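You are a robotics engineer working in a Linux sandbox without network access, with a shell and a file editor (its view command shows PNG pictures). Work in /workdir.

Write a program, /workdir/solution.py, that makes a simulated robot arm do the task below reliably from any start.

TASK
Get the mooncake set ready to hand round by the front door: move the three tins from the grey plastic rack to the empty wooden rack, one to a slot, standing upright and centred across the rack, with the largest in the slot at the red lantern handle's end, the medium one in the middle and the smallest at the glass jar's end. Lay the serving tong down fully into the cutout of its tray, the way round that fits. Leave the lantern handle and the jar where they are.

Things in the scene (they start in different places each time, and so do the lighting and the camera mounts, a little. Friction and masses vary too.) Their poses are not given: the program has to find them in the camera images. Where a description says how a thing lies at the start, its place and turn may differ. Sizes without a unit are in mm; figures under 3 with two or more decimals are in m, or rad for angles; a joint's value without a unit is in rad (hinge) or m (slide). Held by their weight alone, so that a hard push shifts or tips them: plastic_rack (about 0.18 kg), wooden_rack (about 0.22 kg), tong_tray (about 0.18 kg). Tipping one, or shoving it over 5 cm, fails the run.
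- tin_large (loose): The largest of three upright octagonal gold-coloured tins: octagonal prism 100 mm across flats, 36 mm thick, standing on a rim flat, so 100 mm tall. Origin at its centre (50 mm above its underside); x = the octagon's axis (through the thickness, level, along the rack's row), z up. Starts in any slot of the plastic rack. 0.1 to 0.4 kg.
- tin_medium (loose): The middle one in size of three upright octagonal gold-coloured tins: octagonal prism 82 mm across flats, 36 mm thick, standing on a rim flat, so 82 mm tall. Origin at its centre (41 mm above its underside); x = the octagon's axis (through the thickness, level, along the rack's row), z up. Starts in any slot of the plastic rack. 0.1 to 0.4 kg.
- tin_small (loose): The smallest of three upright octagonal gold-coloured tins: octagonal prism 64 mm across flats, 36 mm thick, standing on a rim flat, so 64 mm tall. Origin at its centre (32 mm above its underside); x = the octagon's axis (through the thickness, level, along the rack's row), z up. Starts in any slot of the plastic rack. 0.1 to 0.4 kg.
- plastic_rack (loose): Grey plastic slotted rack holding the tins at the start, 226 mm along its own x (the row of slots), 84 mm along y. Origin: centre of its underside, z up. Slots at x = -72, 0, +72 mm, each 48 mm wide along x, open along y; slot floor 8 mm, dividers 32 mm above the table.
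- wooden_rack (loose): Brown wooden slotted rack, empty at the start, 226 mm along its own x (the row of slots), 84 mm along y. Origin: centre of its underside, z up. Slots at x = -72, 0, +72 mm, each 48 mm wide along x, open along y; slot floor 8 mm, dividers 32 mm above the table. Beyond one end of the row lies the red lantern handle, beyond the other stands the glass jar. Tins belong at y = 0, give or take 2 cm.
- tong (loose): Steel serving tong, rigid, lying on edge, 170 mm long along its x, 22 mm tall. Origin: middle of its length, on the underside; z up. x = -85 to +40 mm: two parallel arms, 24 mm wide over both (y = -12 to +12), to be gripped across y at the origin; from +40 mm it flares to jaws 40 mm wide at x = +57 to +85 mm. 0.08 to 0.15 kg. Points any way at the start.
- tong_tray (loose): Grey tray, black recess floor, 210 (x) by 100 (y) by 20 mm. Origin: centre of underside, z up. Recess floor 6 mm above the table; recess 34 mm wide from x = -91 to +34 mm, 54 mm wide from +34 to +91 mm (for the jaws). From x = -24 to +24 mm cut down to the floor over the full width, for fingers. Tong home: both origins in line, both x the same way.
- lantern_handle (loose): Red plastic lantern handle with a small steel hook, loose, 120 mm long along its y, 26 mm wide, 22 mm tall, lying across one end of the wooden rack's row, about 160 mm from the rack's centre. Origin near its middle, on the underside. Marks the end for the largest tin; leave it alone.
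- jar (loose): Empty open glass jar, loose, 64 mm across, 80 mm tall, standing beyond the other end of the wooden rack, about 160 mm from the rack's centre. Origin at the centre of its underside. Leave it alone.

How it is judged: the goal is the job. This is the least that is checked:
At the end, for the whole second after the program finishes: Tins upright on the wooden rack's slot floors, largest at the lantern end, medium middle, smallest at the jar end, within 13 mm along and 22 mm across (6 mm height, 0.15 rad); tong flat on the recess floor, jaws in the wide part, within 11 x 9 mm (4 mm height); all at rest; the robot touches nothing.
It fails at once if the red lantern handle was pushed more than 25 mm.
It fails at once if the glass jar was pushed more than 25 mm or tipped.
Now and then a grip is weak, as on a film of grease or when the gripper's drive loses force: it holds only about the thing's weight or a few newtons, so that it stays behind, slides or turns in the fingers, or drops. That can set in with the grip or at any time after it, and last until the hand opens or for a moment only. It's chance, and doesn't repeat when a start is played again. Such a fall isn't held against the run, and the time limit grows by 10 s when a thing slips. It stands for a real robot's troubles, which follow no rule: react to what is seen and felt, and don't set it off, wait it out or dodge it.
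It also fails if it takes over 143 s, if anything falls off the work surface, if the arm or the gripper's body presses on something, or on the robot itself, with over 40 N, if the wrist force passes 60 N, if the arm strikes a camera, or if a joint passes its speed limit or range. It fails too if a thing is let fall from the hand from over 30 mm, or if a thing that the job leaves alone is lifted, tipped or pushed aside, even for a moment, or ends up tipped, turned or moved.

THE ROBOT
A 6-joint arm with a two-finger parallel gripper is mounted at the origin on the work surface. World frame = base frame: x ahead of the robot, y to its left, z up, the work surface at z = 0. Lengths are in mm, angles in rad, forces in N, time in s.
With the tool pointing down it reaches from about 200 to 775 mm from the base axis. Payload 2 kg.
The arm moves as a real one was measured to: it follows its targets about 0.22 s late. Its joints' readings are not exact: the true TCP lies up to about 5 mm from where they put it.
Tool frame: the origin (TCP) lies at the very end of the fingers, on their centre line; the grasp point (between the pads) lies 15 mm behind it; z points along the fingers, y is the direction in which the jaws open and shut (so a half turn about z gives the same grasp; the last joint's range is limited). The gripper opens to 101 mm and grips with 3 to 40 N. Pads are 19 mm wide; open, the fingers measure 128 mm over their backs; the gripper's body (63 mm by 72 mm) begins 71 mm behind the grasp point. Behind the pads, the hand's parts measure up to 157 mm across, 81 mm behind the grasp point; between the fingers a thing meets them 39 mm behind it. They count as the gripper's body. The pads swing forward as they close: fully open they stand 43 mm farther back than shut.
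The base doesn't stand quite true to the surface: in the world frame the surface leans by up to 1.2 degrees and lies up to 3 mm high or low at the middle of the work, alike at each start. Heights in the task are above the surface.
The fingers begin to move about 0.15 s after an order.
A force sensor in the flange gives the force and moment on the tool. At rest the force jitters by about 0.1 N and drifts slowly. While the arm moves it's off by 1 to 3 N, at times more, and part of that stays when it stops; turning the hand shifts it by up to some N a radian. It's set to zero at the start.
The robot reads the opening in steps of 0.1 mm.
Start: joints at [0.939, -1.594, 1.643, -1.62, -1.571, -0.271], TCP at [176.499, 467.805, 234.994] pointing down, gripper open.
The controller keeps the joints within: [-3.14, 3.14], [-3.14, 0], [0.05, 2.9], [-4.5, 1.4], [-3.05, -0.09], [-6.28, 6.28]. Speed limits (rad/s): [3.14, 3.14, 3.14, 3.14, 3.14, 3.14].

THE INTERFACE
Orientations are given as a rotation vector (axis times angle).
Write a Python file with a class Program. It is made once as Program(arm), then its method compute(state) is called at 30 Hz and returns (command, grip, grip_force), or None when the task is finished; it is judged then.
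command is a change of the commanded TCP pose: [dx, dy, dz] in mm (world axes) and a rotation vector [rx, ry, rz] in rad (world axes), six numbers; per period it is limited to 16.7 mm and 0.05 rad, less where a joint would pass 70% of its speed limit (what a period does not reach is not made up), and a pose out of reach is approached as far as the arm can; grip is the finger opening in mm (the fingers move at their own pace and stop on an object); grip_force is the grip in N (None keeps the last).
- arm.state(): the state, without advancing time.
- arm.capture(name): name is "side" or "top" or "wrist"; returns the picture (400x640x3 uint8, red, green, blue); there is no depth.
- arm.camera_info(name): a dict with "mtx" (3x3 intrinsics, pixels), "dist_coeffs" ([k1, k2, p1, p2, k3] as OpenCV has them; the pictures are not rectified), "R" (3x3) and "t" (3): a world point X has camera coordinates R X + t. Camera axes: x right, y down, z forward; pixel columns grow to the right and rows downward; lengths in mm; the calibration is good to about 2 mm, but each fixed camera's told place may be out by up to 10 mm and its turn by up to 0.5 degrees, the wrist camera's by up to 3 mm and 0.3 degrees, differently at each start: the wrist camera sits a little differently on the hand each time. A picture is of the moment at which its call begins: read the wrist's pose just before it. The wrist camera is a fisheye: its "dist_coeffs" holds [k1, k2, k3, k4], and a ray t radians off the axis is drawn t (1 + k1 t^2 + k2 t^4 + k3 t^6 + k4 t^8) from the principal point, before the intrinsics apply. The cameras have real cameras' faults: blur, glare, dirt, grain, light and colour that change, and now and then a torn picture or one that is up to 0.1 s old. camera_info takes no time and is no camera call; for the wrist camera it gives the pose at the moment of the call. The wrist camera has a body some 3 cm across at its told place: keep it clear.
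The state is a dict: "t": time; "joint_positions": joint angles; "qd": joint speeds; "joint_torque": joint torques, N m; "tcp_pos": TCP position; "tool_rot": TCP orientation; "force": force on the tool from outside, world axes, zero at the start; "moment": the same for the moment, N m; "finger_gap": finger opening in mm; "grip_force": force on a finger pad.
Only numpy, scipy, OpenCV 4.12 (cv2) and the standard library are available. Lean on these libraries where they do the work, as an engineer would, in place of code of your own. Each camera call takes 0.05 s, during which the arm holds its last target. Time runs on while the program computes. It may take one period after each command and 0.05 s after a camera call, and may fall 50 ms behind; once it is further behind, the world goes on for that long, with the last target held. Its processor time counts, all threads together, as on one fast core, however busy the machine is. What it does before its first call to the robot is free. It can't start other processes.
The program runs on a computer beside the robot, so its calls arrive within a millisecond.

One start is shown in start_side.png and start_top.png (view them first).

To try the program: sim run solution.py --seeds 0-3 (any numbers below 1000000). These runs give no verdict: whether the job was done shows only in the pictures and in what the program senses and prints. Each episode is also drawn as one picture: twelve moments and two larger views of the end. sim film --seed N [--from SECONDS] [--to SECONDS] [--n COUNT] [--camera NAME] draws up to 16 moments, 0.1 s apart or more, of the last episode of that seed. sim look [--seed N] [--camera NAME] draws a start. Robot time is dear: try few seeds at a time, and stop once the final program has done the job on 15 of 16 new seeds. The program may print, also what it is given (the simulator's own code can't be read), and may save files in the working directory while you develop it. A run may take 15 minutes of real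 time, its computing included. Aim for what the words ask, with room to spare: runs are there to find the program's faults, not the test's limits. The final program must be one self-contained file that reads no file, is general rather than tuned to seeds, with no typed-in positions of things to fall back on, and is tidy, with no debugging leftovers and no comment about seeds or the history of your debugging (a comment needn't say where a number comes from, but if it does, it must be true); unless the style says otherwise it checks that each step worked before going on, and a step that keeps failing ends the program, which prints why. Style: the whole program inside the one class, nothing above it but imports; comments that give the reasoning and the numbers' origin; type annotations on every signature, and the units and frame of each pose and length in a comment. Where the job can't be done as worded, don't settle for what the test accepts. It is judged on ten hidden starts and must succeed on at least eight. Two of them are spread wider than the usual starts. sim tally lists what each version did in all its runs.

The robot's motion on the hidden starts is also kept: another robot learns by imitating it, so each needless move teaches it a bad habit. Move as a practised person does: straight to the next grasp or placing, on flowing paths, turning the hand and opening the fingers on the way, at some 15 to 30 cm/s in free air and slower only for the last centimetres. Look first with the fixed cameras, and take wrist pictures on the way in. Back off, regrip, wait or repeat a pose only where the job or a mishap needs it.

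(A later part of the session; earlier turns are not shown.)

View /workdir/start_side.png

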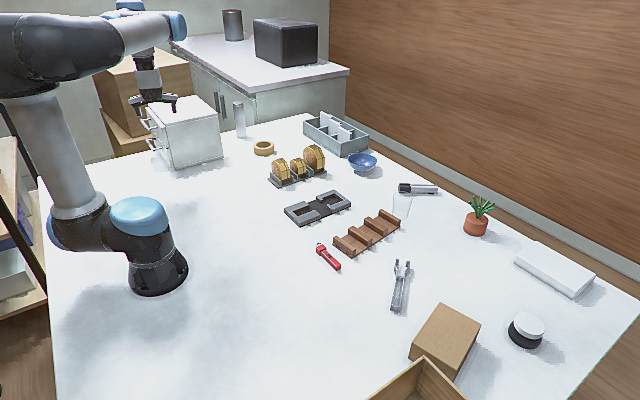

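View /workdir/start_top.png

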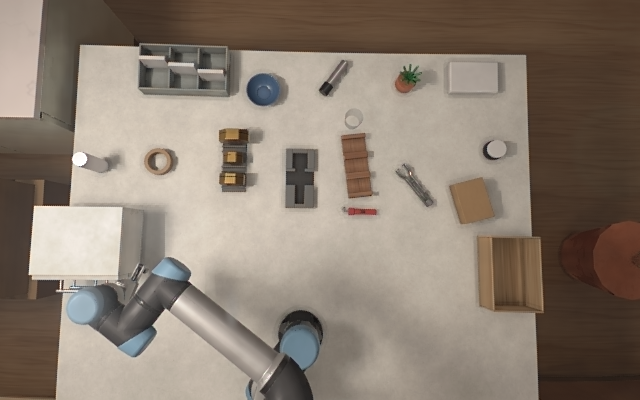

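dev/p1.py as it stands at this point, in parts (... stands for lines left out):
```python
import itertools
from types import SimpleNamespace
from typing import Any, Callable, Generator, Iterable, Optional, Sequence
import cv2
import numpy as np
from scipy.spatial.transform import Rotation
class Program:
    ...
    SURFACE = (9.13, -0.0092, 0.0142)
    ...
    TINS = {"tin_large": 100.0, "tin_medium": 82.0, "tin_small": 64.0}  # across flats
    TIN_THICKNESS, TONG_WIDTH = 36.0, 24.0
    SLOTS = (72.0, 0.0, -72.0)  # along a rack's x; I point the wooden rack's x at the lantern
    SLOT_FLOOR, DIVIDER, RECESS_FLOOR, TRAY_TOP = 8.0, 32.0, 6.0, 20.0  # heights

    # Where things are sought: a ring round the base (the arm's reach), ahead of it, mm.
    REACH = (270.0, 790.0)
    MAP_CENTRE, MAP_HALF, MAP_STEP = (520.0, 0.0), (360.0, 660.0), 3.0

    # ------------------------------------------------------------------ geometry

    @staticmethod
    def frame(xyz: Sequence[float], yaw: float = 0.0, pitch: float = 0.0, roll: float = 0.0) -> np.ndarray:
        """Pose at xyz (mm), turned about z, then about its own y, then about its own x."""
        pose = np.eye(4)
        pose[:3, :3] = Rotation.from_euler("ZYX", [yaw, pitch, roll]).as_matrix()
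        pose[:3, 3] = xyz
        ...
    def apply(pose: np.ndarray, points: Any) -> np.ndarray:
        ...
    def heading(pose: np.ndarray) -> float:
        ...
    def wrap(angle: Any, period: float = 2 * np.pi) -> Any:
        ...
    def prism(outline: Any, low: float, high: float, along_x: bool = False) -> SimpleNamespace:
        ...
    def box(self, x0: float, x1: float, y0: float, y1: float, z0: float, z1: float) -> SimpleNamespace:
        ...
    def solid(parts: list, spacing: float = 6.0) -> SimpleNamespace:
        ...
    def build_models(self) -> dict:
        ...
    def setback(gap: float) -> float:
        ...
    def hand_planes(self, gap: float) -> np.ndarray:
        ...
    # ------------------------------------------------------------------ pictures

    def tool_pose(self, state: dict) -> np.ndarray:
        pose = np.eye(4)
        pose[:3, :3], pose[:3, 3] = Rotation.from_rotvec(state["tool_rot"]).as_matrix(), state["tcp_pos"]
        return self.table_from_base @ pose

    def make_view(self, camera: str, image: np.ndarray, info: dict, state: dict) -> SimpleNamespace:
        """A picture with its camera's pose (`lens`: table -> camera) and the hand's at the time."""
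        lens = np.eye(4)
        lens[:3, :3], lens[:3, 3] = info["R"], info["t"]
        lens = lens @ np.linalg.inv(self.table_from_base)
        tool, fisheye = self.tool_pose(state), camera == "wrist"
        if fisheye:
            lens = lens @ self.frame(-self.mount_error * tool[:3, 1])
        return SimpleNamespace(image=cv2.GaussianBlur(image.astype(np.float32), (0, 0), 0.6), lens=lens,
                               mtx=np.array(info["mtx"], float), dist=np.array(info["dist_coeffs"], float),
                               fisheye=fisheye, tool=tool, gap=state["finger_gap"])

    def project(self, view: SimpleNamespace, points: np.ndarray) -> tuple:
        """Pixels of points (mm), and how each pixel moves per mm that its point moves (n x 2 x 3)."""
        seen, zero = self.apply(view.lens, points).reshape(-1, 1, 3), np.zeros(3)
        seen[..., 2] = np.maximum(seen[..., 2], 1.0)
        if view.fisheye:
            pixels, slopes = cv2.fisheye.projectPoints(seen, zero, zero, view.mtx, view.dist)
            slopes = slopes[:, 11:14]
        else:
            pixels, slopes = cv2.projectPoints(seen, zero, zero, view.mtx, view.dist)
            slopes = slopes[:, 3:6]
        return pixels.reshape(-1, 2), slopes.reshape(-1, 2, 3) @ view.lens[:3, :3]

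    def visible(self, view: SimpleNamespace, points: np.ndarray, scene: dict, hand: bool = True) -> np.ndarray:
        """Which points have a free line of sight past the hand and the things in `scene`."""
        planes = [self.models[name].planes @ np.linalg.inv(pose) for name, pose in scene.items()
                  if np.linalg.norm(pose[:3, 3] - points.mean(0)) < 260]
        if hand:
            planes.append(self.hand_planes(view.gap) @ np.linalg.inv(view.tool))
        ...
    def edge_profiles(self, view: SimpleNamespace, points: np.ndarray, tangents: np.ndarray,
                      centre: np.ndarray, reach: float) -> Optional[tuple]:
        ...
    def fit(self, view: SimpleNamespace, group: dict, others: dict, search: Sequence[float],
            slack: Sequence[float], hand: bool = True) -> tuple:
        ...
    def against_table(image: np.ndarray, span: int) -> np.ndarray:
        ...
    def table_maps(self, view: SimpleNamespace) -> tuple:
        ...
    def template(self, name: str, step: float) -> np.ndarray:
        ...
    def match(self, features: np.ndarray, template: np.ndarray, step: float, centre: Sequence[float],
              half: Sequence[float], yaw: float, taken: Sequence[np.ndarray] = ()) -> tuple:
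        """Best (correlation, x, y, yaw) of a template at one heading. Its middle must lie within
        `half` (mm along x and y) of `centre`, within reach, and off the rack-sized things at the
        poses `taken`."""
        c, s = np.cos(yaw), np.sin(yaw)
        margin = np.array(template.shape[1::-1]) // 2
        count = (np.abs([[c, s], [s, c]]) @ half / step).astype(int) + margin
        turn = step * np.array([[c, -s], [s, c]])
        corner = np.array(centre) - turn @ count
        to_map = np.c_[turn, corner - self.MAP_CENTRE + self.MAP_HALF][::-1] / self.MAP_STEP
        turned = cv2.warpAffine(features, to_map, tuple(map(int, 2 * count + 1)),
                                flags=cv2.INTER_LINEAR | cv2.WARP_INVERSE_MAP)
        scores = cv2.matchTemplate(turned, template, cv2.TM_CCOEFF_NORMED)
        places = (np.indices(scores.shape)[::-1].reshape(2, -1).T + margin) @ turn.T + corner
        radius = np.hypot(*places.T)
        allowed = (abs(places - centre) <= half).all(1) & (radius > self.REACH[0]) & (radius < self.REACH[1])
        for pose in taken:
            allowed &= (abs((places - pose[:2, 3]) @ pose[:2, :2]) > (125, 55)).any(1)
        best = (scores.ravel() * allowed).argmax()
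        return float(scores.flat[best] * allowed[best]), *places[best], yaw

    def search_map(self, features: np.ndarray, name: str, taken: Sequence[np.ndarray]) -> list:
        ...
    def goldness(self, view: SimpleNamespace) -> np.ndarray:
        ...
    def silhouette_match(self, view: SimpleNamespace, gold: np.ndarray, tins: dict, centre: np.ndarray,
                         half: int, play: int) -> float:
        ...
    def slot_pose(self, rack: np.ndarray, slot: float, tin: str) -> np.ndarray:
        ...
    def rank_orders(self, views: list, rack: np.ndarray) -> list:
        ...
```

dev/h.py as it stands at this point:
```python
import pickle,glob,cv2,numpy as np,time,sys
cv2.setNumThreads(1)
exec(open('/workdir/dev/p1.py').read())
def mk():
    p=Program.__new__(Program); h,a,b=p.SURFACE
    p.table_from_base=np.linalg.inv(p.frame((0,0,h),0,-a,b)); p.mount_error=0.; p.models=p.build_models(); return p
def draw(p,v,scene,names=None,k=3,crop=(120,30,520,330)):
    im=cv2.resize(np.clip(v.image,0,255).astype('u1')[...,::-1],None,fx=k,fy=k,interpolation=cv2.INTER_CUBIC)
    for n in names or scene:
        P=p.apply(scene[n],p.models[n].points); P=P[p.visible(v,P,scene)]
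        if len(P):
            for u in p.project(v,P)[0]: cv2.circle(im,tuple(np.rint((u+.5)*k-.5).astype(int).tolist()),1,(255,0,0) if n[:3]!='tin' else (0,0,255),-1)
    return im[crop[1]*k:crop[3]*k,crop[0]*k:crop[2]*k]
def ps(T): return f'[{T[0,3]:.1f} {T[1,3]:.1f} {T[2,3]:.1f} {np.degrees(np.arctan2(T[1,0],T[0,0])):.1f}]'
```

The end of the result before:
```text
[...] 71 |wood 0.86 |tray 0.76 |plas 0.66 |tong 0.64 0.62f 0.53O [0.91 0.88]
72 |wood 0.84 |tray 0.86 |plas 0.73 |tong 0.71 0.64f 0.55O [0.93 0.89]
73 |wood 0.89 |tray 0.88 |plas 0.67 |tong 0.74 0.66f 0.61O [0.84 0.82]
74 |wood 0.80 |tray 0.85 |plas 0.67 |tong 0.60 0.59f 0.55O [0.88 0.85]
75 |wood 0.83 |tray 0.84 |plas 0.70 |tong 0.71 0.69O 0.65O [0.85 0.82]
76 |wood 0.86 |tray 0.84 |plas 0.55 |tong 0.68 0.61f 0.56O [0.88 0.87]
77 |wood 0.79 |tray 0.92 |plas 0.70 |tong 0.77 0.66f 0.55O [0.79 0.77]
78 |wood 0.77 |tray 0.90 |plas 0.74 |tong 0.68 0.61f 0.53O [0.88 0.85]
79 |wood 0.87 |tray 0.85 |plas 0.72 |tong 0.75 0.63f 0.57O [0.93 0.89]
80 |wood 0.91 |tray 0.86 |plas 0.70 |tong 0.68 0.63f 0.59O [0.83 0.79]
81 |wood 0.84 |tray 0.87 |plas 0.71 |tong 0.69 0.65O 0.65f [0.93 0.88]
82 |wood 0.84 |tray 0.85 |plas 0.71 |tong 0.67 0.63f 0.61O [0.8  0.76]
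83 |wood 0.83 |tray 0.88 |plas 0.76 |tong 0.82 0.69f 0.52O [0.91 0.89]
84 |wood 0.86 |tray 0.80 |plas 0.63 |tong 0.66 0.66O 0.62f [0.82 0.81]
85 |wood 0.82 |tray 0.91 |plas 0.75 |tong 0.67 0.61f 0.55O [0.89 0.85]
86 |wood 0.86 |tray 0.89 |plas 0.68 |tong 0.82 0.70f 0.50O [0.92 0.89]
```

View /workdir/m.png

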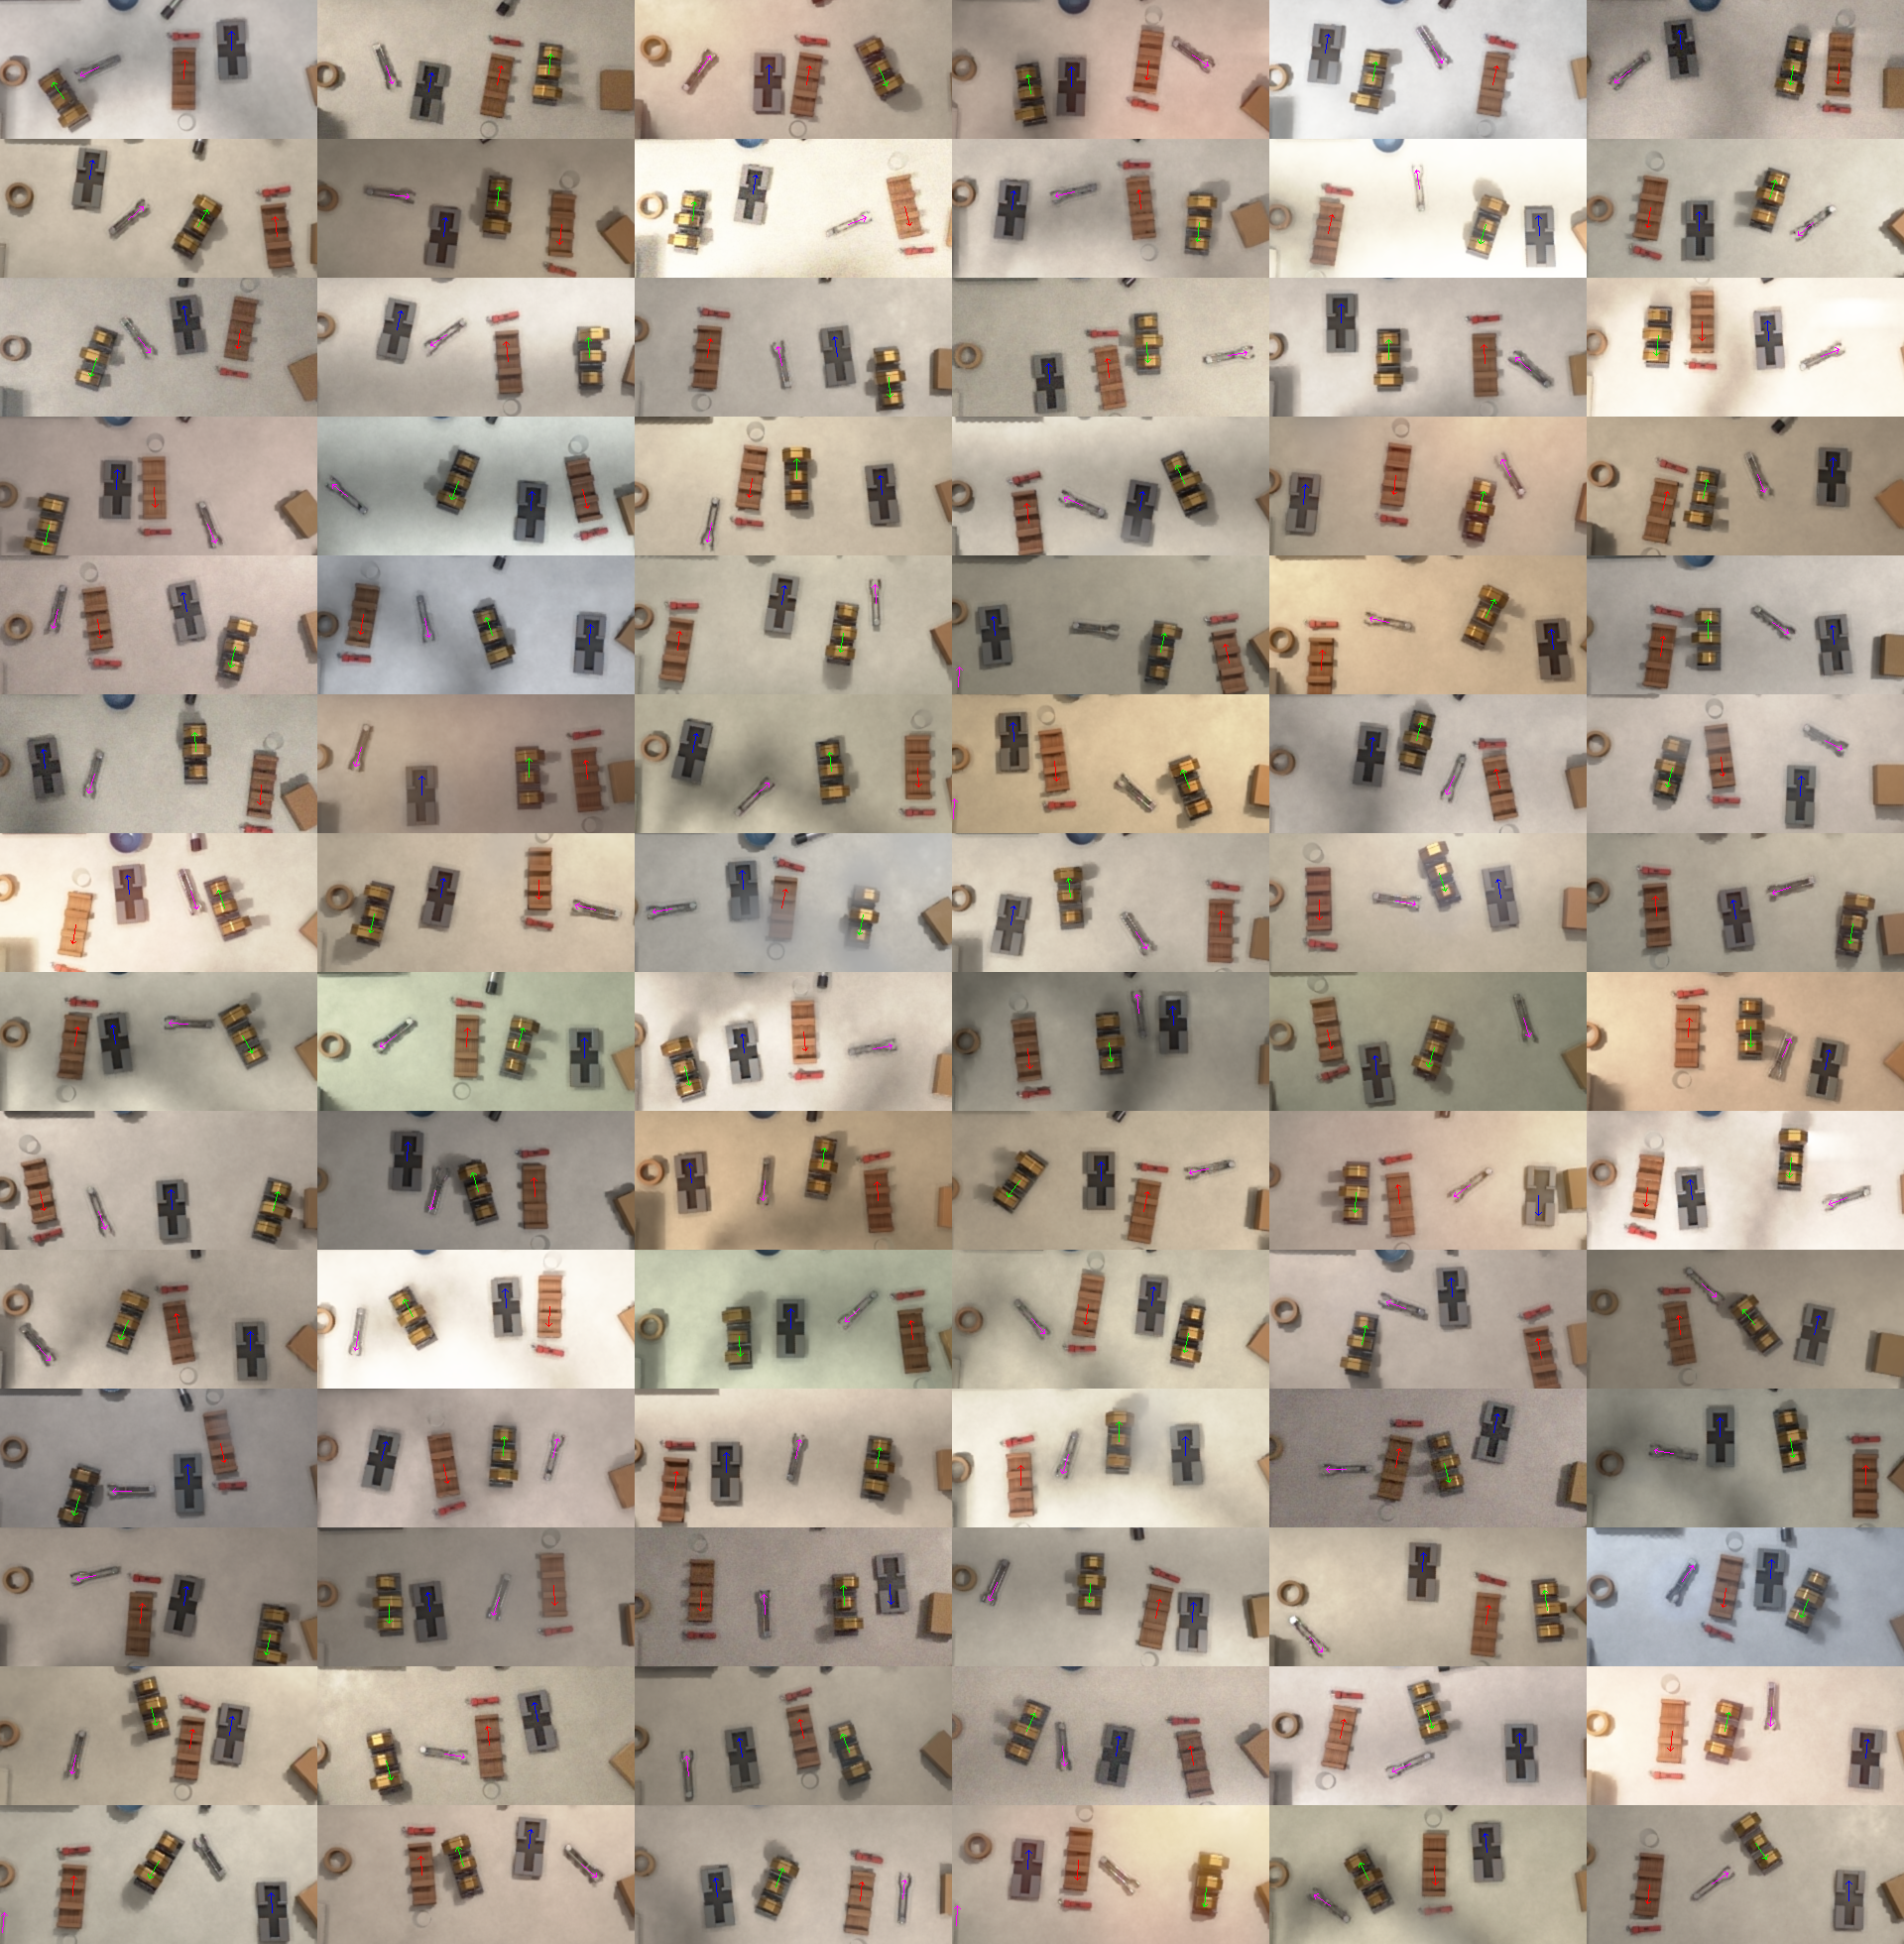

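```bash
cd /workdir; python3 - <<'E'
s=open('dev/p1.py').read()
a=s.index("    def make_view("); b=s.index("    def project(")
s=s[:a]+'''    def make_view(self, camera: str, image: np.ndarray, info: dict, state: dict) -> SimpleNamespace:
        """A picture with its camera's pose (`lens`: table -> camera) and the hand's at the time."""
        lens = np.eye(4)
        lens[:3, :3], lens[:3, 3] = info["R"], info["t"]
        lens = lens @ np.linalg.inv(self.table_from_base)
        tool, fisheye = self.tool_pose(state), camera == "wrist"
        if fisheye:
            # Wrist pictures show the hand's place of 0 to 0.07 s ago, so take the middle.
            mount = lens @ tool @ self.frame((0, self.mount_error, 0))
            tool = self.frame(tool[:3, 3] - 0.03 * self.velocity[:3], -0.03 * self.velocity[3]) \\
                @ self.frame(-tool[:3, 3]) @ tool
            lens = mount @ np.linalg.inv(tool)
        return SimpleNamespace(image=cv2.GaussianBlur(image.astype(np.float32), (0, 0), 0.6), lens=lens,
                               mtx=np.array(info["mtx"], float), dist=np.array(info["dist_coeffs"], float),
                               fisheye=fisheye, tool=tool, gap=state["finger_gap"])

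    def look(self, camera: str, count: int = 1) -> SimpleNamespace:
        """Takes a picture. The median of three removes most grain and a torn one."""
        state, info = self.arm.state(), self.arm.camera_info(camera)
        images = [self.arm.capture(camera) for _ in range(count)]
        if count == 3:
            images = [np.maximum(np.minimum(*images[:2]), np.minimum(np.maximum(*images[:2]), images[2]))]
        return self.make_view(camera, images[0], info, state)

'''+s[b:]
s=s.replace("""        best = (scores.ravel() * allowed).argmax()
        return float(scores.flat[best] * allowed[best]), *places[best], yaw
""","""        # Out among the clutter a match must be better to count: furniture has long edges too.
        scores = (scores.ravel() - 0.004 * np.maximum(abs(places[:, 1]) - self.CLUTTER_Y, 0)) * allowed
        return float(scores.max()), *places[scores.argmax()], yaw
""")
s=s.replace("""    MAP_CENTRE, MAP_HALF, MAP_STEP = (520.0, 0.0), (360.0, 660.0), 3.0
""","""    MAP_CENTRE, MAP_HALF, MAP_STEP = (520.0, 0.0), (360.0, 660.0), 3.0
    CLUTTER_Y = 490.0  # farther than this to either side, other things stand on the table
#CONST
""")
open('dev/p1.py','w').write(s)
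E
cat > dev/const.py <<'E'

    PERIOD = 1 / 30
    CRUISE, PLUNGE, CREEP = 280.0, 130.0, 12.0  # mm/s: free air, straight up or down, last 3 mm
    ACCELERATION, TURN_RATE = 800.0, 1.2  # mm/s^2; rad/s, which keeps the joints under 70 %
    CLEARANCE = 12.0  # mm kept round and under the hand and its load while travelling
    GRIP = 20.0  # N: several times the heaviest tin's weight, yet it slides before the wrist's 60 N
    # Fingertips this far below a thing's top, mm. The fingers' links widen 45 mm above the tips,
    # and must stay over the next larger tin; the tips must stay over dividers and table.
    DEPTH = {"tin_large": 38.0, "tin_medium": 28.0, "tin_small": 26.0, "tong": 16.0}
    ATTEMPTS = 5  # grasps of one thing before giving up

    def __init__(self, arm: Any) -> None:
        cv2.setNumThreads(1)  # all threads' time is charged, so more of them gain nothing
        self.arm = arm
        height, slope_x, slope_y = self.SURFACE
        self.table_from_base = np.linalg.inv(self.frame((0, 0, height), 0, -slope_x, slope_y))
        self.models = self.build_models()
        self.scene = {}  # name -> pose of each thing that isn't in the hand
        self.sightings = {}  # name -> recent wrist measurements of it
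        self.held, self.grasp = None, np.eye(4)  # the thing in the hand; its pose in the tool frame
        self.unchecked = None  # a thing just let go and not yet looked at
        self.done = set()
        self.tong_vote, self.order_checked = 0.0, False
        self.mount_error, self.mount_errors = 0.0, []  # wrist camera, along the tool's y, mm
        self.state = arm.state()
        self.tool = self.sent = self.tool_pose(self.state)  # measured and commanded TCP pose
        self.stance = np.r_[self.tool[:3, 3], self.heading(self.tool), 0.0]
        self.velocity = np.zeros(4)  # measured: x, y, z in mm/s, yaw in rad/s
        self.opening = self.state["finger_gap"]
        self.steps = self.run()

    def compute(self, state: dict) -> Optional[tuple]:
        """Advances the job by one period and steers the commanded pose to `self.stance`."""
        tool, elapsed = self.tool_pose(state), state["t"] - self.state["t"]
        if elapsed > 0:
            self.velocity = np.r_[tool[:3, 3] - self.tool[:3, 3],
                                  self.wrap(self.heading(tool) - self.heading(self.tool))] / elapsed
        self.state, self.tool = state, tool
        try:
            next(self.steps)
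        except StopIteration:
            return None
        except RuntimeError as reason:
            print(f"Stopped at {state['t']:.1f} s: {reason}")
            return None
        target = self.frame(self.stance[:3], *self.stance[3:], np.pi)
        shift = target[:3, 3] - self.sent[:3, 3]
        turn = Rotation.from_matrix(target[:3, :3] @ self.sent[:3, :3].T).as_rotvec()
        # Stay inside the controller's limits (16.7 mm, 0.05 rad), or part of a step would be lost.
        shift *= 16.0 / max(np.linalg.norm(shift), 16.0)
        turn *= 0.045 / max(np.linalg.norm(turn), 0.045 if self.opening < 100 or self.held else 0.045)
        moved = self.frame(self.sent[:3, 3] + shift)
        moved[:3, :3] = Rotation.from_rotvec(turn).as_matrix() @ self.sent[:3, :3]
        self.sent, to_base = moved, self.table_from_base[:3, :3].T
        return np.r_[to_base @ shift, to_base @ turn], self.opening, self.GRIP
E
sed -i 's/0.045 if self.opening < 100 or self.held else 0.045/0.045/' dev/const.py
cat > dev/p2.py <<'E'

    # ------------------------------------------------------------------ knowing where things are

    def survey(self) -> None:
        """Finds everything with the fixed cameras, to within their 25 mm or so."""
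        for _ in range(3):
            top, side = self.look("top", 3), self.look("side")
            colours, lines = self.table_maps(top)
            self.scene = {}
            for name in ("wooden_rack", "tray", "plastic_rack", "tong"):
                hits = self.search_map(lines if name == "tong" else colours, name, list(self.scene.values()))
                if hits[0][0] < 0.35:
                    break
                if name == "tray":  # its edges tell the wide end better than its patches do
                    hits.sort(key=lambda hit: -self.fit(top, {name: hit[1]}, {}, (6, 6, 0, 0, 0, 0.04), self.LEVEL)[1])
                self.scene[name] = hits[0][1]
            else:
                self.scene.update(self.rank_orders([top, side], self.scene["plastic_rack"])[0][1])
                self.calibrate_mount(self.look("wrist"))
                return
        raise RuntimeError(f"the {name} can't be found in the top picture")

    def calibrate_mount(self, view: SimpleNamespace) -> None:
        """Measures the wrist camera's error along the jaws from where it sees the fingertips.
        Its other errors are the same at picking and placing and cancel; this one doesn't,
        because the jaws centre what they grip."""
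        tip, y = -self.setback(view.gap), view.gap / 2
        self.models["fingers"] = self.solid([self.box(-8, 8, s * y, s * (y + 12.5), tip - 28, tip) for s in (-1, 1)], 2.5)
        motion, score = self.fit(view, {"fingers": view.tool}, {}, (4, 5, 0, 0, 0, 0), (3, 5, 2, 0, 0, 0), hand=False)
        if score > 0.1:
            self.mount_errors.append(self.mount_error + (np.linalg.inv(view.tool) @ motion @ view.tool)[1, 3])
            self.mount_error = float(np.median(self.mount_errors))

    def everything(self, view: SimpleNamespace) -> dict:
        return {**self.scene, self.held: view.tool @ self.grasp} if self.held else self.scene

    def record(self, name: str, pose: np.ndarray, view: SimpleNamespace) -> None:
        """Adds a wrist measurement and takes the consensus of the recent ones as the pose."""
        # A picture's age is uncertain, and the arm's own error differs from place to place.
        doubt = (1.0 + 0.03 * np.hypot(*self.velocity[:2]) + 0.01 * abs(self.velocity[2]) + 3 * abs(self.velocity[3])
                 + 0.015 * np.hypot(*(pose - view.tool)[:2, 3]))
        seen = self.sightings[name] = self.sightings.get(name, [])[-7:]
        seen.append(SimpleNamespace(pose=pose, doubt=doubt, fresh=True, agrees=True))
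        places = np.array([s.pose[:3, 3] for s in seen])
        doubts = np.array([s.doubt for s in seen])
        support = (np.linalg.norm(places[:, None] - places, axis=2) < 1.5 * np.hypot(doubts[:, None], doubts)) / doubts ** 2
        weights = support[(support.sum(1) - 1e-3 * doubts).argmax()]
        for s, weight in zip(seen, weights):
            s.agrees = weight > 0
        self.scene[name] = self.frame(np.average(places, 0, weights))
        self.scene[name][:3, :3] = Rotation.from_matrix([s.pose[:3, :3] for s in seen]).mean(weights).as_matrix()

    def certain(self, name: str) -> bool:
        """Whether two measurements, one from this approach, agree and give the pose to 2 mm."""
        seen = [s for s in self.sightings.get(name, []) if s.agrees]
        return len(seen) >= 2 and any(s.fresh for s in seen) and sum(s.doubt ** -2 for s in seen) > 2.0 ** -2

    def search_width(self, name: str) -> tuple:
        """Search half-widths for a thing on the level: wide until the wrist camera has it."""
        width = 9.0 + 0.05 * np.hypot(*self.velocity[:2])
        if sum(s.agrees for s in self.sightings.get(name, [])) < 2:
            return 30.0, 30.0, 0, 0, 0, 0.08
        return width, width, 0, 0, 0, 0.03

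    def observe(self, name: str, view: SimpleNamespace) -> None:
        """Refines one thing's pose from a wrist picture."""
        others, pose = self.everything(view), self.scene[name]
        if name in self.TINS and self.in_rack(name, "plastic_rack"):
            # Rack and tins together can't be mistaken for anything; then the tin by itself.
            group = {n: self.scene[n] for n in ("plastic_rack", *self.TINS)
                     if n == "plastic_rack" or self.in_rack(n, "plastic_rack")}
            if not self.order_checked and np.hypot(*(pose - view.tool)[:2, 3]) < 120:
                self.check_order(view)
                return
            motion, score = self.fit(view, group, others, self.search_width("plastic_rack"), self.LEVEL)
            if score < 0.05:
                return
            before = self.scene["plastic_rack"]
            self.record("plastic_rack", motion @ before, view)
            for tin in list(group)[1:]:
                self.scene[tin] = self.scene["plastic_rack"] @ np.linalg.inv(before) @ group[tin]
            others, pose = {**others, **{n: motion @ p for n, p in group.items()}}, motion @ pose
            motion, score = self.fit(view, {name: pose}, others, (5, 8, 0, 0, 0, 0), (10, 10, 0, 0, 0, 0.01))
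        else:
            motion, score = self.fit(view, {name: pose}, others, self.search_width(name), self.LEVEL)
        if name == "tong":
            # The top picture is too coarse to be sure which end has the jaws.
            flip = self.frame((0, 0, 0), np.pi)
            other, other_score = self.fit(view, {name: motion @ pose @ flip}, others, (22, 6, 0, 0, 0, 0.03), self.LEVEL)
            self.tong_vote += score - other_score
            if self.tong_vote < 0:
                self.tong_vote, self.sightings[name] = -self.tong_vote, []
                motion, score, pose = other @ motion, other_score, pose @ flip
        if score > 0.05:
            self.record(name, motion @ pose, view)

    def check_order(self, view: SimpleNamespace) -> None:
        """Settles which tin stands where from close by, where their sizes are plain."""
        ranked = self.rank_orders([view], self.scene["plastic_rack"])
        self.order_checked = ranked[0][0] > 0.5
        if self.order_checked:
            for tin, pose in ranked[0][1].items():
                if np.linalg.norm((pose - self.scene[tin])[:2, 3]) > 36:
                    self.scene[tin], self.sightings[tin] = pose, []

    def in_rack(self, tin: str, rack: str) -> bool:
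        if tin not in self.scene:
            return False
        local = np.linalg.inv(self.scene[rack]) @ self.scene[tin]
        return min(abs(local[0, 3] - slot) for slot in self.SLOTS) < 14 and abs(local[1, 3]) < 35 and abs(local[0, 0]) > 0.97

    def home(self, name: str) -> np.ndarray:
        """The pose a thing must end in."""
        if name == "tong":
            return self.scene["tray"] @ self.frame((0, 0, self.RECESS_FLOOR))
        return self.slot_pose(self.scene["wooden_rack"], self.SLOTS[list(self.TINS).index(name)], name)

    def check_placed(self, view: SimpleNamespace) -> None:
        """Looks at the thing last let go; it counts as done if it is seen at home."""
        name, self.unchecked = self.unchecked, None
        holder = "tray" if name == "tong" else "wooden_rack"
        motion = self.fit(view, {holder: self.scene[holder]}, self.scene, (12, 12, 0, 0, 0, 0.03), self.LEVEL)[0]
        home, scene = motion @ self.home(name), {n: motion @ pose for n, pose in self.scene.items()}
        motion, score = self.fit(view, {name: home}, scene, (8, 8, 0, 0, 0, 0), self.LEVEL)
        offset = (np.linalg.inv(home) @ motion @ home)[:3, 3]
        self.note("placed", name, offset.round(1), round(score, 3))
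        if score > 0.05:
            self.done.add(name)

    def watch_load(self, view: SimpleNamespace) -> None:
        """Measures how the held thing sits in the fingers."""
        pose = view.tool @ self.grasp
        if self.held == "tong":
            search, slack = (6, 0, 0, 0, 0.2, 0), (5, 3, 0.3, 0, 0.1, 0.01)
        else:
            search, slack = (0, 0, 16, 0, 0, 0), (3, 1, 10, 0.05, 0, 0)
        motion, score = self.fit(view, {self.held: pose}, {}, search, slack)
        change = np.linalg.inv(pose) @ motion @ pose
        self.note("load", self.held, change[:3, 3].round(1), Rotation.from_matrix(change[:3, :3]).as_rotvec().round(2), round(score, 3))

    def note(self, *words: Any) -> None:
        pass

    # ------------------------------------------------------------------ moving

    def obstacles(self) -> np.ndarray:
        """Points (mm) on the upper edges of all that the hand must pass over."""
        clouds = [self.apply(pose, self.models[name].points[::2]) for name, pose in self.scene.items()]
        across = np.stack(np.meshgrid(np.linspace(-1, 1, 5), np.linspace(-1, 1, 9), 1), -1).reshape(-1, 3)
        # Jar and lantern handle stand "about 160 mm" out, so their boxes are drawn large.
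        clouds.append(self.apply(self.scene["wooden_rack"], across * (38, 42, 80) - (160, 0, 0)))
        clouds.append(self.apply(self.scene["wooden_rack"], across * (25, 75, 22) + (160, 0, 0)))
        clouds += [np.array([(x, side * self.CLUTTER_Y, 100.0) for x in range(280, 800, 20)]) for side in (-1, 1)]
        points = np.concatenate(clouds)
        return points[points[:, 2] > 12]

    def clear_heights(self, stances: np.ndarray) -> np.ndarray:
        """For each stance, the lowest TCP height (mm) at which hand and load clear everything."""
        y, tip = max(self.opening, self.state["finger_gap"] * bool(self.held)) / 2, self.setback(min(self.opening, 60))
        # Boxes about the tool's axis: half-length along x, along y, underside above the TCP.
        boxes = [(10, y + 14, tip), (16, y + 29, tip + 38), (36, 40, 80)]
        if self.held:
            corners = self.apply(self.grasp, self.models[self.held].corners)
            boxes.append((*abs(corners[:, :2]).max(0), -corners[:, 2].max()))
        points = self.obstacles()
        offset = points[:, :2] - stances[:, None, :2]
        cos, sin = np.cos(stances[:, 3:4]), np.sin(stances[:, 3:4])
        along, across = abs(offset[..., 0] * cos + offset[..., 1] * sin), abs(offset[..., 1] * cos - offset[..., 0] * sin)
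        return np.max([(((along < hx + self.CLEARANCE) & (across < hy + self.CLEARANCE)) * points[:, 2]).max(1)
                       + self.CLEARANCE - under for hx, hy, under in boxes], 0)

    def plan(self, goal: np.ndarray, run_in: float) -> SimpleNamespace:
        """A path of stances: straight up until clear, an arc over what lies between, straight
        down. `run_in` (mm) lengthens the way down, to leave time for a last look."""
        start, span = self.stance.copy(), max(np.hypot(*(goal - self.stance)[:2]), 1e-3)
        share = (1 - np.cos(np.linspace(0, np.pi, 61))) / 2  # of the way across; dense at the ends
        arc = start + np.outer(share, goal - start)
        turned = np.clip(share / 0.9, 0, 1)  # the hand has its heading before it arrives
        arc[:, 3:] = start[3:] + np.outer(turned + np.sin(np.pi * turned) * (turned - 0.5) * 0.5, (goal - start)[3:])
        need = self.clear_heights(arc)
        gate_height = max(need[-1], goal[2] + 10)
        need[-1] = gate_height + run_in
        # The arc is a sloping line whose ends are rounded off (parabolas) into the verticals.
        leg = min(span / 2, 110.0)
        rounding = min(30.0, 0.5 * leg) * np.clip(1 - np.sqrt(np.c_[share, 1 - share] * span / leg), 0, 1) ** 2
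        sag = rounding[:, 1] + rounding[:, 0] * (start[2] < need.max() + 30)
        firsts = max(start[2], need[0]) + sag[0] + np.arange(0, 150, 3.0)
        lasts = (((need + sag)[1:] - np.outer(firsts, 1 - share[1:])) / share[1:]).max(1)
        best = (firsts + lasts).argmin()
        arc[:, 2] = firsts[best] + share * (lasts[best] - firsts[best]) - sag
        up, down = np.linspace(start, arc[0], 12)[:-1], np.linspace(arc[-1], goal, 40)[1:]
        stances, share = np.r_[up, arc, down], np.r_[np.zeros(len(up)), share, np.ones(len(down))]
        # Turning counts as distance, so that a turn on the spot also takes its time.
        steps = np.linalg.norm(np.diff(stances, axis=0) * (1, 1, 1, 40, 40), axis=1)
        stances, share, steps = stances[np.r_[True, steps > 1e-3]], share[np.r_[True, steps > 1e-3]], steps[steps > 1e-3]
        way = np.r_[0, np.cumsum(steps)]
        tangent = np.gradient(stances, way, axis=0)
        bend = np.linalg.norm(np.gradient(tangent[:, :3], way, axis=0), axis=1)
        speed = np.min([np.where((share > 0) & (share < 1), self.CRUISE, self.PLUNGE),
                        np.sqrt(self.ACCELERATION / (bend + 1e-6)).clip(60),
                        self.TURN_RATE / (np.linalg.norm(tangent[:, 3:], axis=1) + 1e-6),
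                        self.CREEP + 5.0 * (way[-1] - way)], 0)
        for i in range(len(speed) - 2, -1, -1):  # brake in time for each slow stretch
            speed[i] = min(speed[i], np.sqrt(speed[i + 1] ** 2 + 2 * self.ACCELERATION * steps[i]))
        return SimpleNamespace(table=np.c_[stances, share, speed], way=way, gate=way[-1] - (gate_height - goal[2]))

    def lost(self) -> bool:
        """The fingers shut further once what they held is gone."""
        width = self.TONG_WIDTH if self.held == "tong" else self.TIN_THICKNESS
        return self.held is not None and self.state["finger_gap"] < width - 7

    def travel(self, goal: Callable[[], np.ndarray], target: str) -> Generator[None, None, str]:
        """Goes to the stance `goal()`, which shifts as pictures on the way in refine `target`.
        The hand goes down among things only once that is certain. Returns "arrived", "touched"
        (felt something on the way down), "lost" (the load), "unseen" (the target) or "changed"
        (the plan no longer holds)."""
        known = len(self.sightings.get(target, [])) >= 2
        for seen in self.sightings.get(target, []) + self.sightings.get("plastic_rack", []):
            seen.fresh, seen.doubt = False, np.hypot(seen.doubt, 2.0)
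        planned, origin = goal(), self.tool[:3, 3].copy()
        path = self.plan(planned, 10.0 if known else 35.0)
        gone, speed, correction = 0.0, 0.0, np.zeros(5)
        since_look, looks, waited, forces, risen = 9, 0, 0.0, [], False
        while gone < path.way[-1]:
            if self.lost():
                return "lost"
            since_look += 1
            away = np.hypot(*(planned[:2] - self.tool[:2, 3]))
            if not risen and np.linalg.norm(self.tool[:3, 3] - origin) > 35:
                risen = True
                if self.unchecked:
                    self.check_placed(self.look("wrist"))
                    since_look = 0
                elif self.held:
                    self.watch_load(self.look("wrist"))
                    since_look = 0
            elif (since_look > 5 and (risen or gone > path.gate - 5) and away < (60 if known else 170)
                  and (gone <= path.gate or looks < 5) and path.way[-1] - gone > 9):
                view, since_look, looks = self.look("wrist"), 0, looks + 1
                self.observe(target, view)
                if self.held:
                    self.watch_load(view)
                elif len(self.mount_errors) < 5 and abs(view.gap - self.opening) < 1:
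                    self.calibrate_mount(view)
            error = goal() - planned
            if np.linalg.norm(error[:3]) > 45 or abs(error[3]) > 0.5:
                return "changed"
            error -= correction
            correction += error * min(0.3, 3.0 / (np.linalg.norm(error * (1, 1, 1, 100, 100)) + 1e-9))
            *stance, share, limit = [np.interp(gone, path.way, column) for column in path.table.T]
            if gone <= path.gate and not (self.certain(target) and np.linalg.norm(error[:2]) < 2.0):
                limit = min(limit, np.sqrt(self.ACCELERATION * (path.gate - gone)), (path.gate - gone) / self.PERIOD / 2)
                waited += self.PERIOD * (limit < 20)
                if waited > 2.0:
                    return "unseen"
            speed = min(speed + self.ACCELERATION * self.PERIOD, limit)
            gone += speed * self.PERIOD
            *stance, share, _ = [np.interp(gone, path.way, column) for column in path.table.T]
            self.stance = stance + share * correction
            forces.append(self.state["force"][2])
            if gone > path.gate and forces[-1] - np.median(forces[-12:]) > 6.0:
                self.halt()
                return "touched"
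            yield
        self.note("arrived", target, looks, round(waited, 2), correction.round(2))
        return "arrived"

    def halt(self) -> None:
        """Takes back the part of a descent that the lagging arm has yet to make."""
        self.stance[2] = self.tool[2, 3] + 0.02 * abs(self.velocity[2])

    def pause(self, duration: float, until: Callable[[], bool] = lambda: False) -> Generator[None, None, bool]:
        end = self.state["t"] + duration
        while self.state["t"] < end:
            if until():
                return True
            yield
        return False

    def rise(self, height: float) -> Generator[None, None, None]:
        """Goes straight up to a TCP height (mm), if below it, and lets the arm catch up."""
        start, lift = self.stance[2], max(height - self.stance[2], 0.0)
        for phase in np.linspace(0, np.pi, int((0.3 + lift / self.PLUNGE) / self.PERIOD)):
            self.stance[2] = start + lift * (1 - np.cos(phase)) / 2
            yield
        yield from self.pause(0.5, lambda: abs(self.tool[2, 3] - self.stance[2]) < 2)

    # ------------------------------------------------------------------ the job

    def nearest_yaw(self, yaw: float, period: float) -> float:
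        """The equivalent heading nearest the hand's, short of winding up the last joint."""
        yaw = self.stance[3] + self.wrap(yaw - self.stance[3], period)
        return yaw - period * np.sign(yaw) * (abs(yaw) > 4.7)

    def grasp_stance(self, name: str, yaw: float) -> np.ndarray:
        """Stance for gripping a thing across its thickness, with the heading nearest `yaw`."""
        pose, tong = self.scene[name], name == "tong"
        top = self.apply(pose, self.models[name].corners)[:, 2].max()
        yaw += self.wrap(self.heading(pose) + (0 if tong else np.pi / 2) - yaw, np.pi)
        setback = self.setback(self.TONG_WIDTH if tong else self.TIN_THICKNESS)
        return np.r_[pose[:2, 3], top - self.DEPTH[name] - setback, yaw, 0.0]

    def place_stance(self, yaw: float) -> np.ndarray:
        """Stance that holds the load 3 mm over its home, with the heading nearest `yaw`."""
        home = self.home(self.held)
        tool = home @ np.linalg.inv(self.grasp)
        if self.held != "tong" and abs(self.wrap(self.heading(tool) - yaw)) > np.pi / 2:
            tool = home @ self.frame((0, 0, 0), np.pi) @ np.linalg.inv(self.grasp)
        return np.r_[tool[:3, 3] + (0, 0, 3), yaw + self.wrap(self.heading(tool) - yaw), -np.arcsin(tool[2, 0])]

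    def pick(self, name: str) -> Generator[None, None, bool]:
        width = self.TONG_WIDTH if name == "tong" else self.TIN_THICKNESS
        outcome = "changed"
        for _ in range(4):
            if outcome == "changed":
                self.opening = 48.0 if name == "tong" else 54.0
                yaw = self.nearest_yaw(self.grasp_stance(name, 0)[3], np.pi)
                outcome = yield from self.travel(lambda: self.grasp_stance(name, yaw), name)
        if outcome != "arrived":
            self.note("pick failed", name, outcome)
            return False
        # The fingers start 0.15 s after the order, by when the arm has all but arrived.
        self.opening = 0.0
        yield from self.pause(1.2, lambda: self.state["grip_force"] > 0.7 * self.GRIP or self.state["finger_gap"] < width - 7)
        self.note("gripped", name, self.state["finger_gap"], self.state["grip_force"])
        if abs(self.state["finger_gap"] - width) > 5:
            return False
        # The jaws have centred and squared the thing; along the pads it sits as it was seen.
        seen = np.linalg.inv(self.tool) @ self.scene.pop(name)
        self.held, self.sightings[name] = name, []
        self.grasp = self.frame((seen[0, 3], 0, seen[2, 3]), np.pi / 2 * round(self.heading(seen) / (np.pi / 2)), 0, np.pi)
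        return True

    def place(self) -> Generator[None, None, bool]:
        name = self.held
        yaw = self.nearest_yaw(self.place_stance(self.stance[3])[3], 2 * np.pi)
        outcome = yield from self.travel(lambda: self.place_stance(yaw), "tray" if name == "tong" else "wooden_rack")
        expected = self.place_stance(yaw)[2] - 3
        if outcome == "arrived":
            forces = []
            while outcome == "arrived" and self.stance[2] > expected - 9:
                forces.append(self.state["force"][2])
                if forces[-1] - np.median(forces) > 3.0:
                    self.halt()
                    outcome = "touched"
                else:
                    self.stance[2] -= self.CREEP * self.PERIOD
                    yield
        self.note("set down", name, outcome, round(self.tool[2, 3] - expected, 1))
        if outcome != "touched" or self.tool[2, 3] - expected > 6:
            return False
        self.scene[name], self.held, self.unchecked = self.tool @ self.grasp, None, name
        gap = self.state["finger_gap"]
        self.opening = gap + 14
        yield from self.pause(1.0, lambda: self.state["finger_gap"] > gap + 1.5)
        return True

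    def job_order(self) -> list:
        """Largest tin first, so that no taller neighbour is in the fingers' way. The tong goes
        first or last: while the tins stand away from it and its tray, else for the shorter path."""
        place = {name: pose[:2, 3] for name, pose in self.scene.items()}

        def cost(stops: Sequence[str], tins_in: str) -> float:
            route = np.array([self.tool[:2, 3]] + [place[stop] for stop in stops])
            local = self.apply(np.linalg.inv(self.scene[tins_in]), [(*place[name], 0) for name in ("tong", "tray")])
            room = np.linalg.norm(np.maximum(abs(local[:, :2]) - (90, 50), 0), axis=1).min()
            return np.linalg.norm(np.diff(route, axis=0), axis=1).sum() + 50 * max(85 - room, 0)

        first = cost(("tong", "tray", "plastic_rack", "wooden_rack"), "plastic_rack")
        last = cost(("plastic_rack", "wooden_rack", "tong", "tray"), "wooden_rack")
        return ["tong", *self.TINS] if first < last else [*self.TINS, "tong"]

    def run(self) -> Generator[None, None, None]:
        self.survey()
        for name in self.job_order():
            if not (yield from self.pick(name)) or not (yield from self.place()):
                yield from self.pause(1.0)
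                self.look("wrist"); self.look("top"); self.look("side")
                raise RuntimeError(f"failed with {name}")
        yield from self.rise(self.stance[2] + 60)
        self.check_placed(self.look("wrist"))
E
sed -i 's/^    ATTEMPTS = 5.*/&\n    LEVEL = (20, 20, 0, 0, 0, 0.1)  # freedom of an edge fit for a thing that stays on the level/' dev/const.py
cat > dev/wrap.py <<'E'

import pickle as _pk, time as _tm, traceback as _tb
_Base=Program
class _Arm:
    def __init__(s,a,o): s.a=a; s.o=o
    def state(s): return s.a.state()
    def camera_info(s,n): return s.a.camera_info(n)
    def capture(s,n): return s.a.capture(n)
class Program(_Base):
    def __init__(s,arm):
        s.L=[];s.V=[];s.N=[]; super().__init__(arm)
    def note(s,*w):
        s.N.append((s.state['t'],w))
        if w[0] not in ('rec',): print(f"{s.state['t']:.1f}",*w)
    def make_view(s,c,im,info,st):
        v=super().make_view(c,im,info,st)
        s.V.append(dict(cam=c,im=im,info=info,st=st,vel=s.velocity.copy(),me=s.mount_error,scene=dict(s.scene),held=s.held,grasp=s.grasp)); return v
    def record(s,name,pose,view):
        super().record(name,pose,view); s.note('rec',name,pose[:3,3].round(1),round(np.degrees(s.heading(pose)),1),round(s.sightings[name][-1].doubt,1),s.sightings[name][-1].agrees)
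    def compute(s,st):
        try: r=super().compute(st)
        except Exception: _tb.print_exc(); print(_tb.format_exc()); r=None
        s.L.append((st,s.stance.copy(),s.opening,s.held))
        if r is None:
            s.look('top'); s.look('side')
            k=f'{_tm.time():.2f}'[4:]; print('log',k,'mount',np.round(s.mount_errors,1),'done',len(s.done))
            _pk.dump(dict(L=s.L,V=s.V,N=s.N),open(f'/workdir/data/r_{k}.pkl','wb'))
        return r
E
cat > dev/build.sh <<'E'
cd /workdir; python3 - <<'P'
s=open('dev/p1.py').read().replace('#CONST\n',open('dev/const.py').read())+open('dev/p2.py').read()
open('dev/full.py','w').write(s); open('dev/run.py','w').write(s+open('dev/wrap.py').read())
P
E
sed -i "s#dev/p1.py#dev/full.py#; s/p.mount_error=0.;/p.mount_error=0.; p.velocity=np.zeros(4);/" dev/h.py
sh dev/build.sh; sim run dev/run.py --seeds 0
```

```text
seed 0: ran (39.72 s, 0.82 s of it while the program computed)
  peaks (forces smoothed over 0.04 s; joint_speed as a share of its limit): {'wrist_N': 8.74, 'joint_speed': 0.5}
  printed:
    4.7 arrived tong 6 0.13 [-2.68 10.04  0.   -0.04  0.  ]
    5.1 gripped tong 23.355 16.861165165901184
    5.6 load tong [-0.3  0.6 -0.2] [-0.    0.02  0.02] 0.16
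    6.0 load tong [-2.5  0.9 -0.3] [-0.    0.06  0.01] 0.148
    6.2 load tong [-1.   0.7 -0.3] [-0.    0.03  0.02] 0.15
    6.5 load tong [-1.7  1.  -0.3] [-0.    0.03  0.02] 0.158
    6.7 load tong [-1.7  1.  -0.3] [-0.    0.02  0.02] 0.156
    7.0 load tong [-0.3  0.3 -0.2] [-0.   -0.02  0.02] 0.121
    7.2 load tong [-3.3  1.3 -0.1] [-0.    0.11  0.  ] 0.138
    7.5 load tong [-2.7  1.7 -0.1] [ 0.    0.1  -0.01] 0.153
    8.0 arrived tray 7 0.0 [-1.23e+01  5.16e+00 -0.00e+00  1.00e-02  0.00e+00]
    8.5 set down tong touched 0.3
    9.2 placed tong [-1.2  2.   0. ] 0.165
    12.9 arrived tin_large 7 0.17 [ 4.87 -5.27 -0.    0.03  0.  ]
    13.3 gripped tin_large 35.37 21.347016356885433
    13.8 load tin_large [ -0.7  -1.  -20.5] [ 0.09  0.   -0.  ] 0.185
    16.0 load tin_large [ -0.    0.3 -19.3] [0.16 0.   0.  ] 0.183
    16.2 load tin_large [  0.1  -0.1 -15.9] [0.12 0.   0.  ] 0.178
    16.5 load tin_large [  0.1  -1.1 -12.6] [0.07 0.   0.  ] 0.199
    16.7 load tin_large [  0.6   2.  -16.1] [ 0.15 -0.   -0.  ] 0.129
    17.0 load tin_large [ -0.3   0.9 -18.5] [ 0.14 -0.   -0.  ] 0.146
    17.2 load tin_large [ -0.1   1.7 -16.9] [ 0.14 -0.    0.  ] 0.174
    17.9 arrived wooden_rack 6 0.1 [-6.86 -1.24  0.    0.    0.  ]
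    18.3 set down tin_large touched 0.6
    19.0 placed tin_large [-1.6 -8.4 -0. ] 0.119
    22.9 arrived tin_medium 6 0.1 [ 7.47  8.78  0.   -0.03  0.  ]
    23.2 gripped tin_medium 35.64 20.50145985558629
    23.8 load tin_medium [-0.6  5.3 10.9] [ 0.11 -0.   -0.  ] 0.156
    26.0 load tin_medium [-0.4  3.  13.2] [ 0.04 -0.    0.  ] 0.185
    26.3 load tin_medium [-0.7  4.  11.5] [ 0.11 -0.    0.  ] 0.205
    26.5 load tin_medium [-0.5  4.3 13.2] [ 0.1 -0.   0. ] 0.276
    26.8 load tin_medium [-0.4  4.4 14. ] [ 0.1 -0.   0. ] 0.282
    27.2 arrived wooden_rack 4 0.0 [-0.81  0.57  0.    0.    0.  ]
    27.6 set down tin_medium touched 0.7
    28.4 placed tin_medium [ 0.  -7.3  0. ] 0.182
    32.4 arrived tin_small 6 0.13 [1.15 1.11 0.   0.01 0.  ]
    32.7 gripped tin_small 35.505 21.049529355514096
    33.3 load tin_small [-0.8  1.4  0.9] [ 0.09  0.   -0.  ] 0.249
    35.7 load tin_small [-0.4  1.3  1.3] [ 0.05 -0.   -0.  ] 0.229
    36.0 load tin_small [-0.7  1.3  0.4] [ 0.08  0.   -0.  ] 0.259
    36.2 load tin_small [-0.3  1.9  1.4] [ 0.09 -0.   -0.  ] 0.284
    36.6 arrived wooden_rack 3 0.0 [-0.33 -0.38 -0.   -0.    0.  ]
    37.0 set down tin_small touched 0.6
    38.2 placed tin_small [0.7 1.5 0. ] 0.225
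    log 218102.73 mount [0.9 1.1 1.  1.  1.2] done 4
seed 0 drawn, picture: /workdir/pics/film_4_0.png
1 run
```

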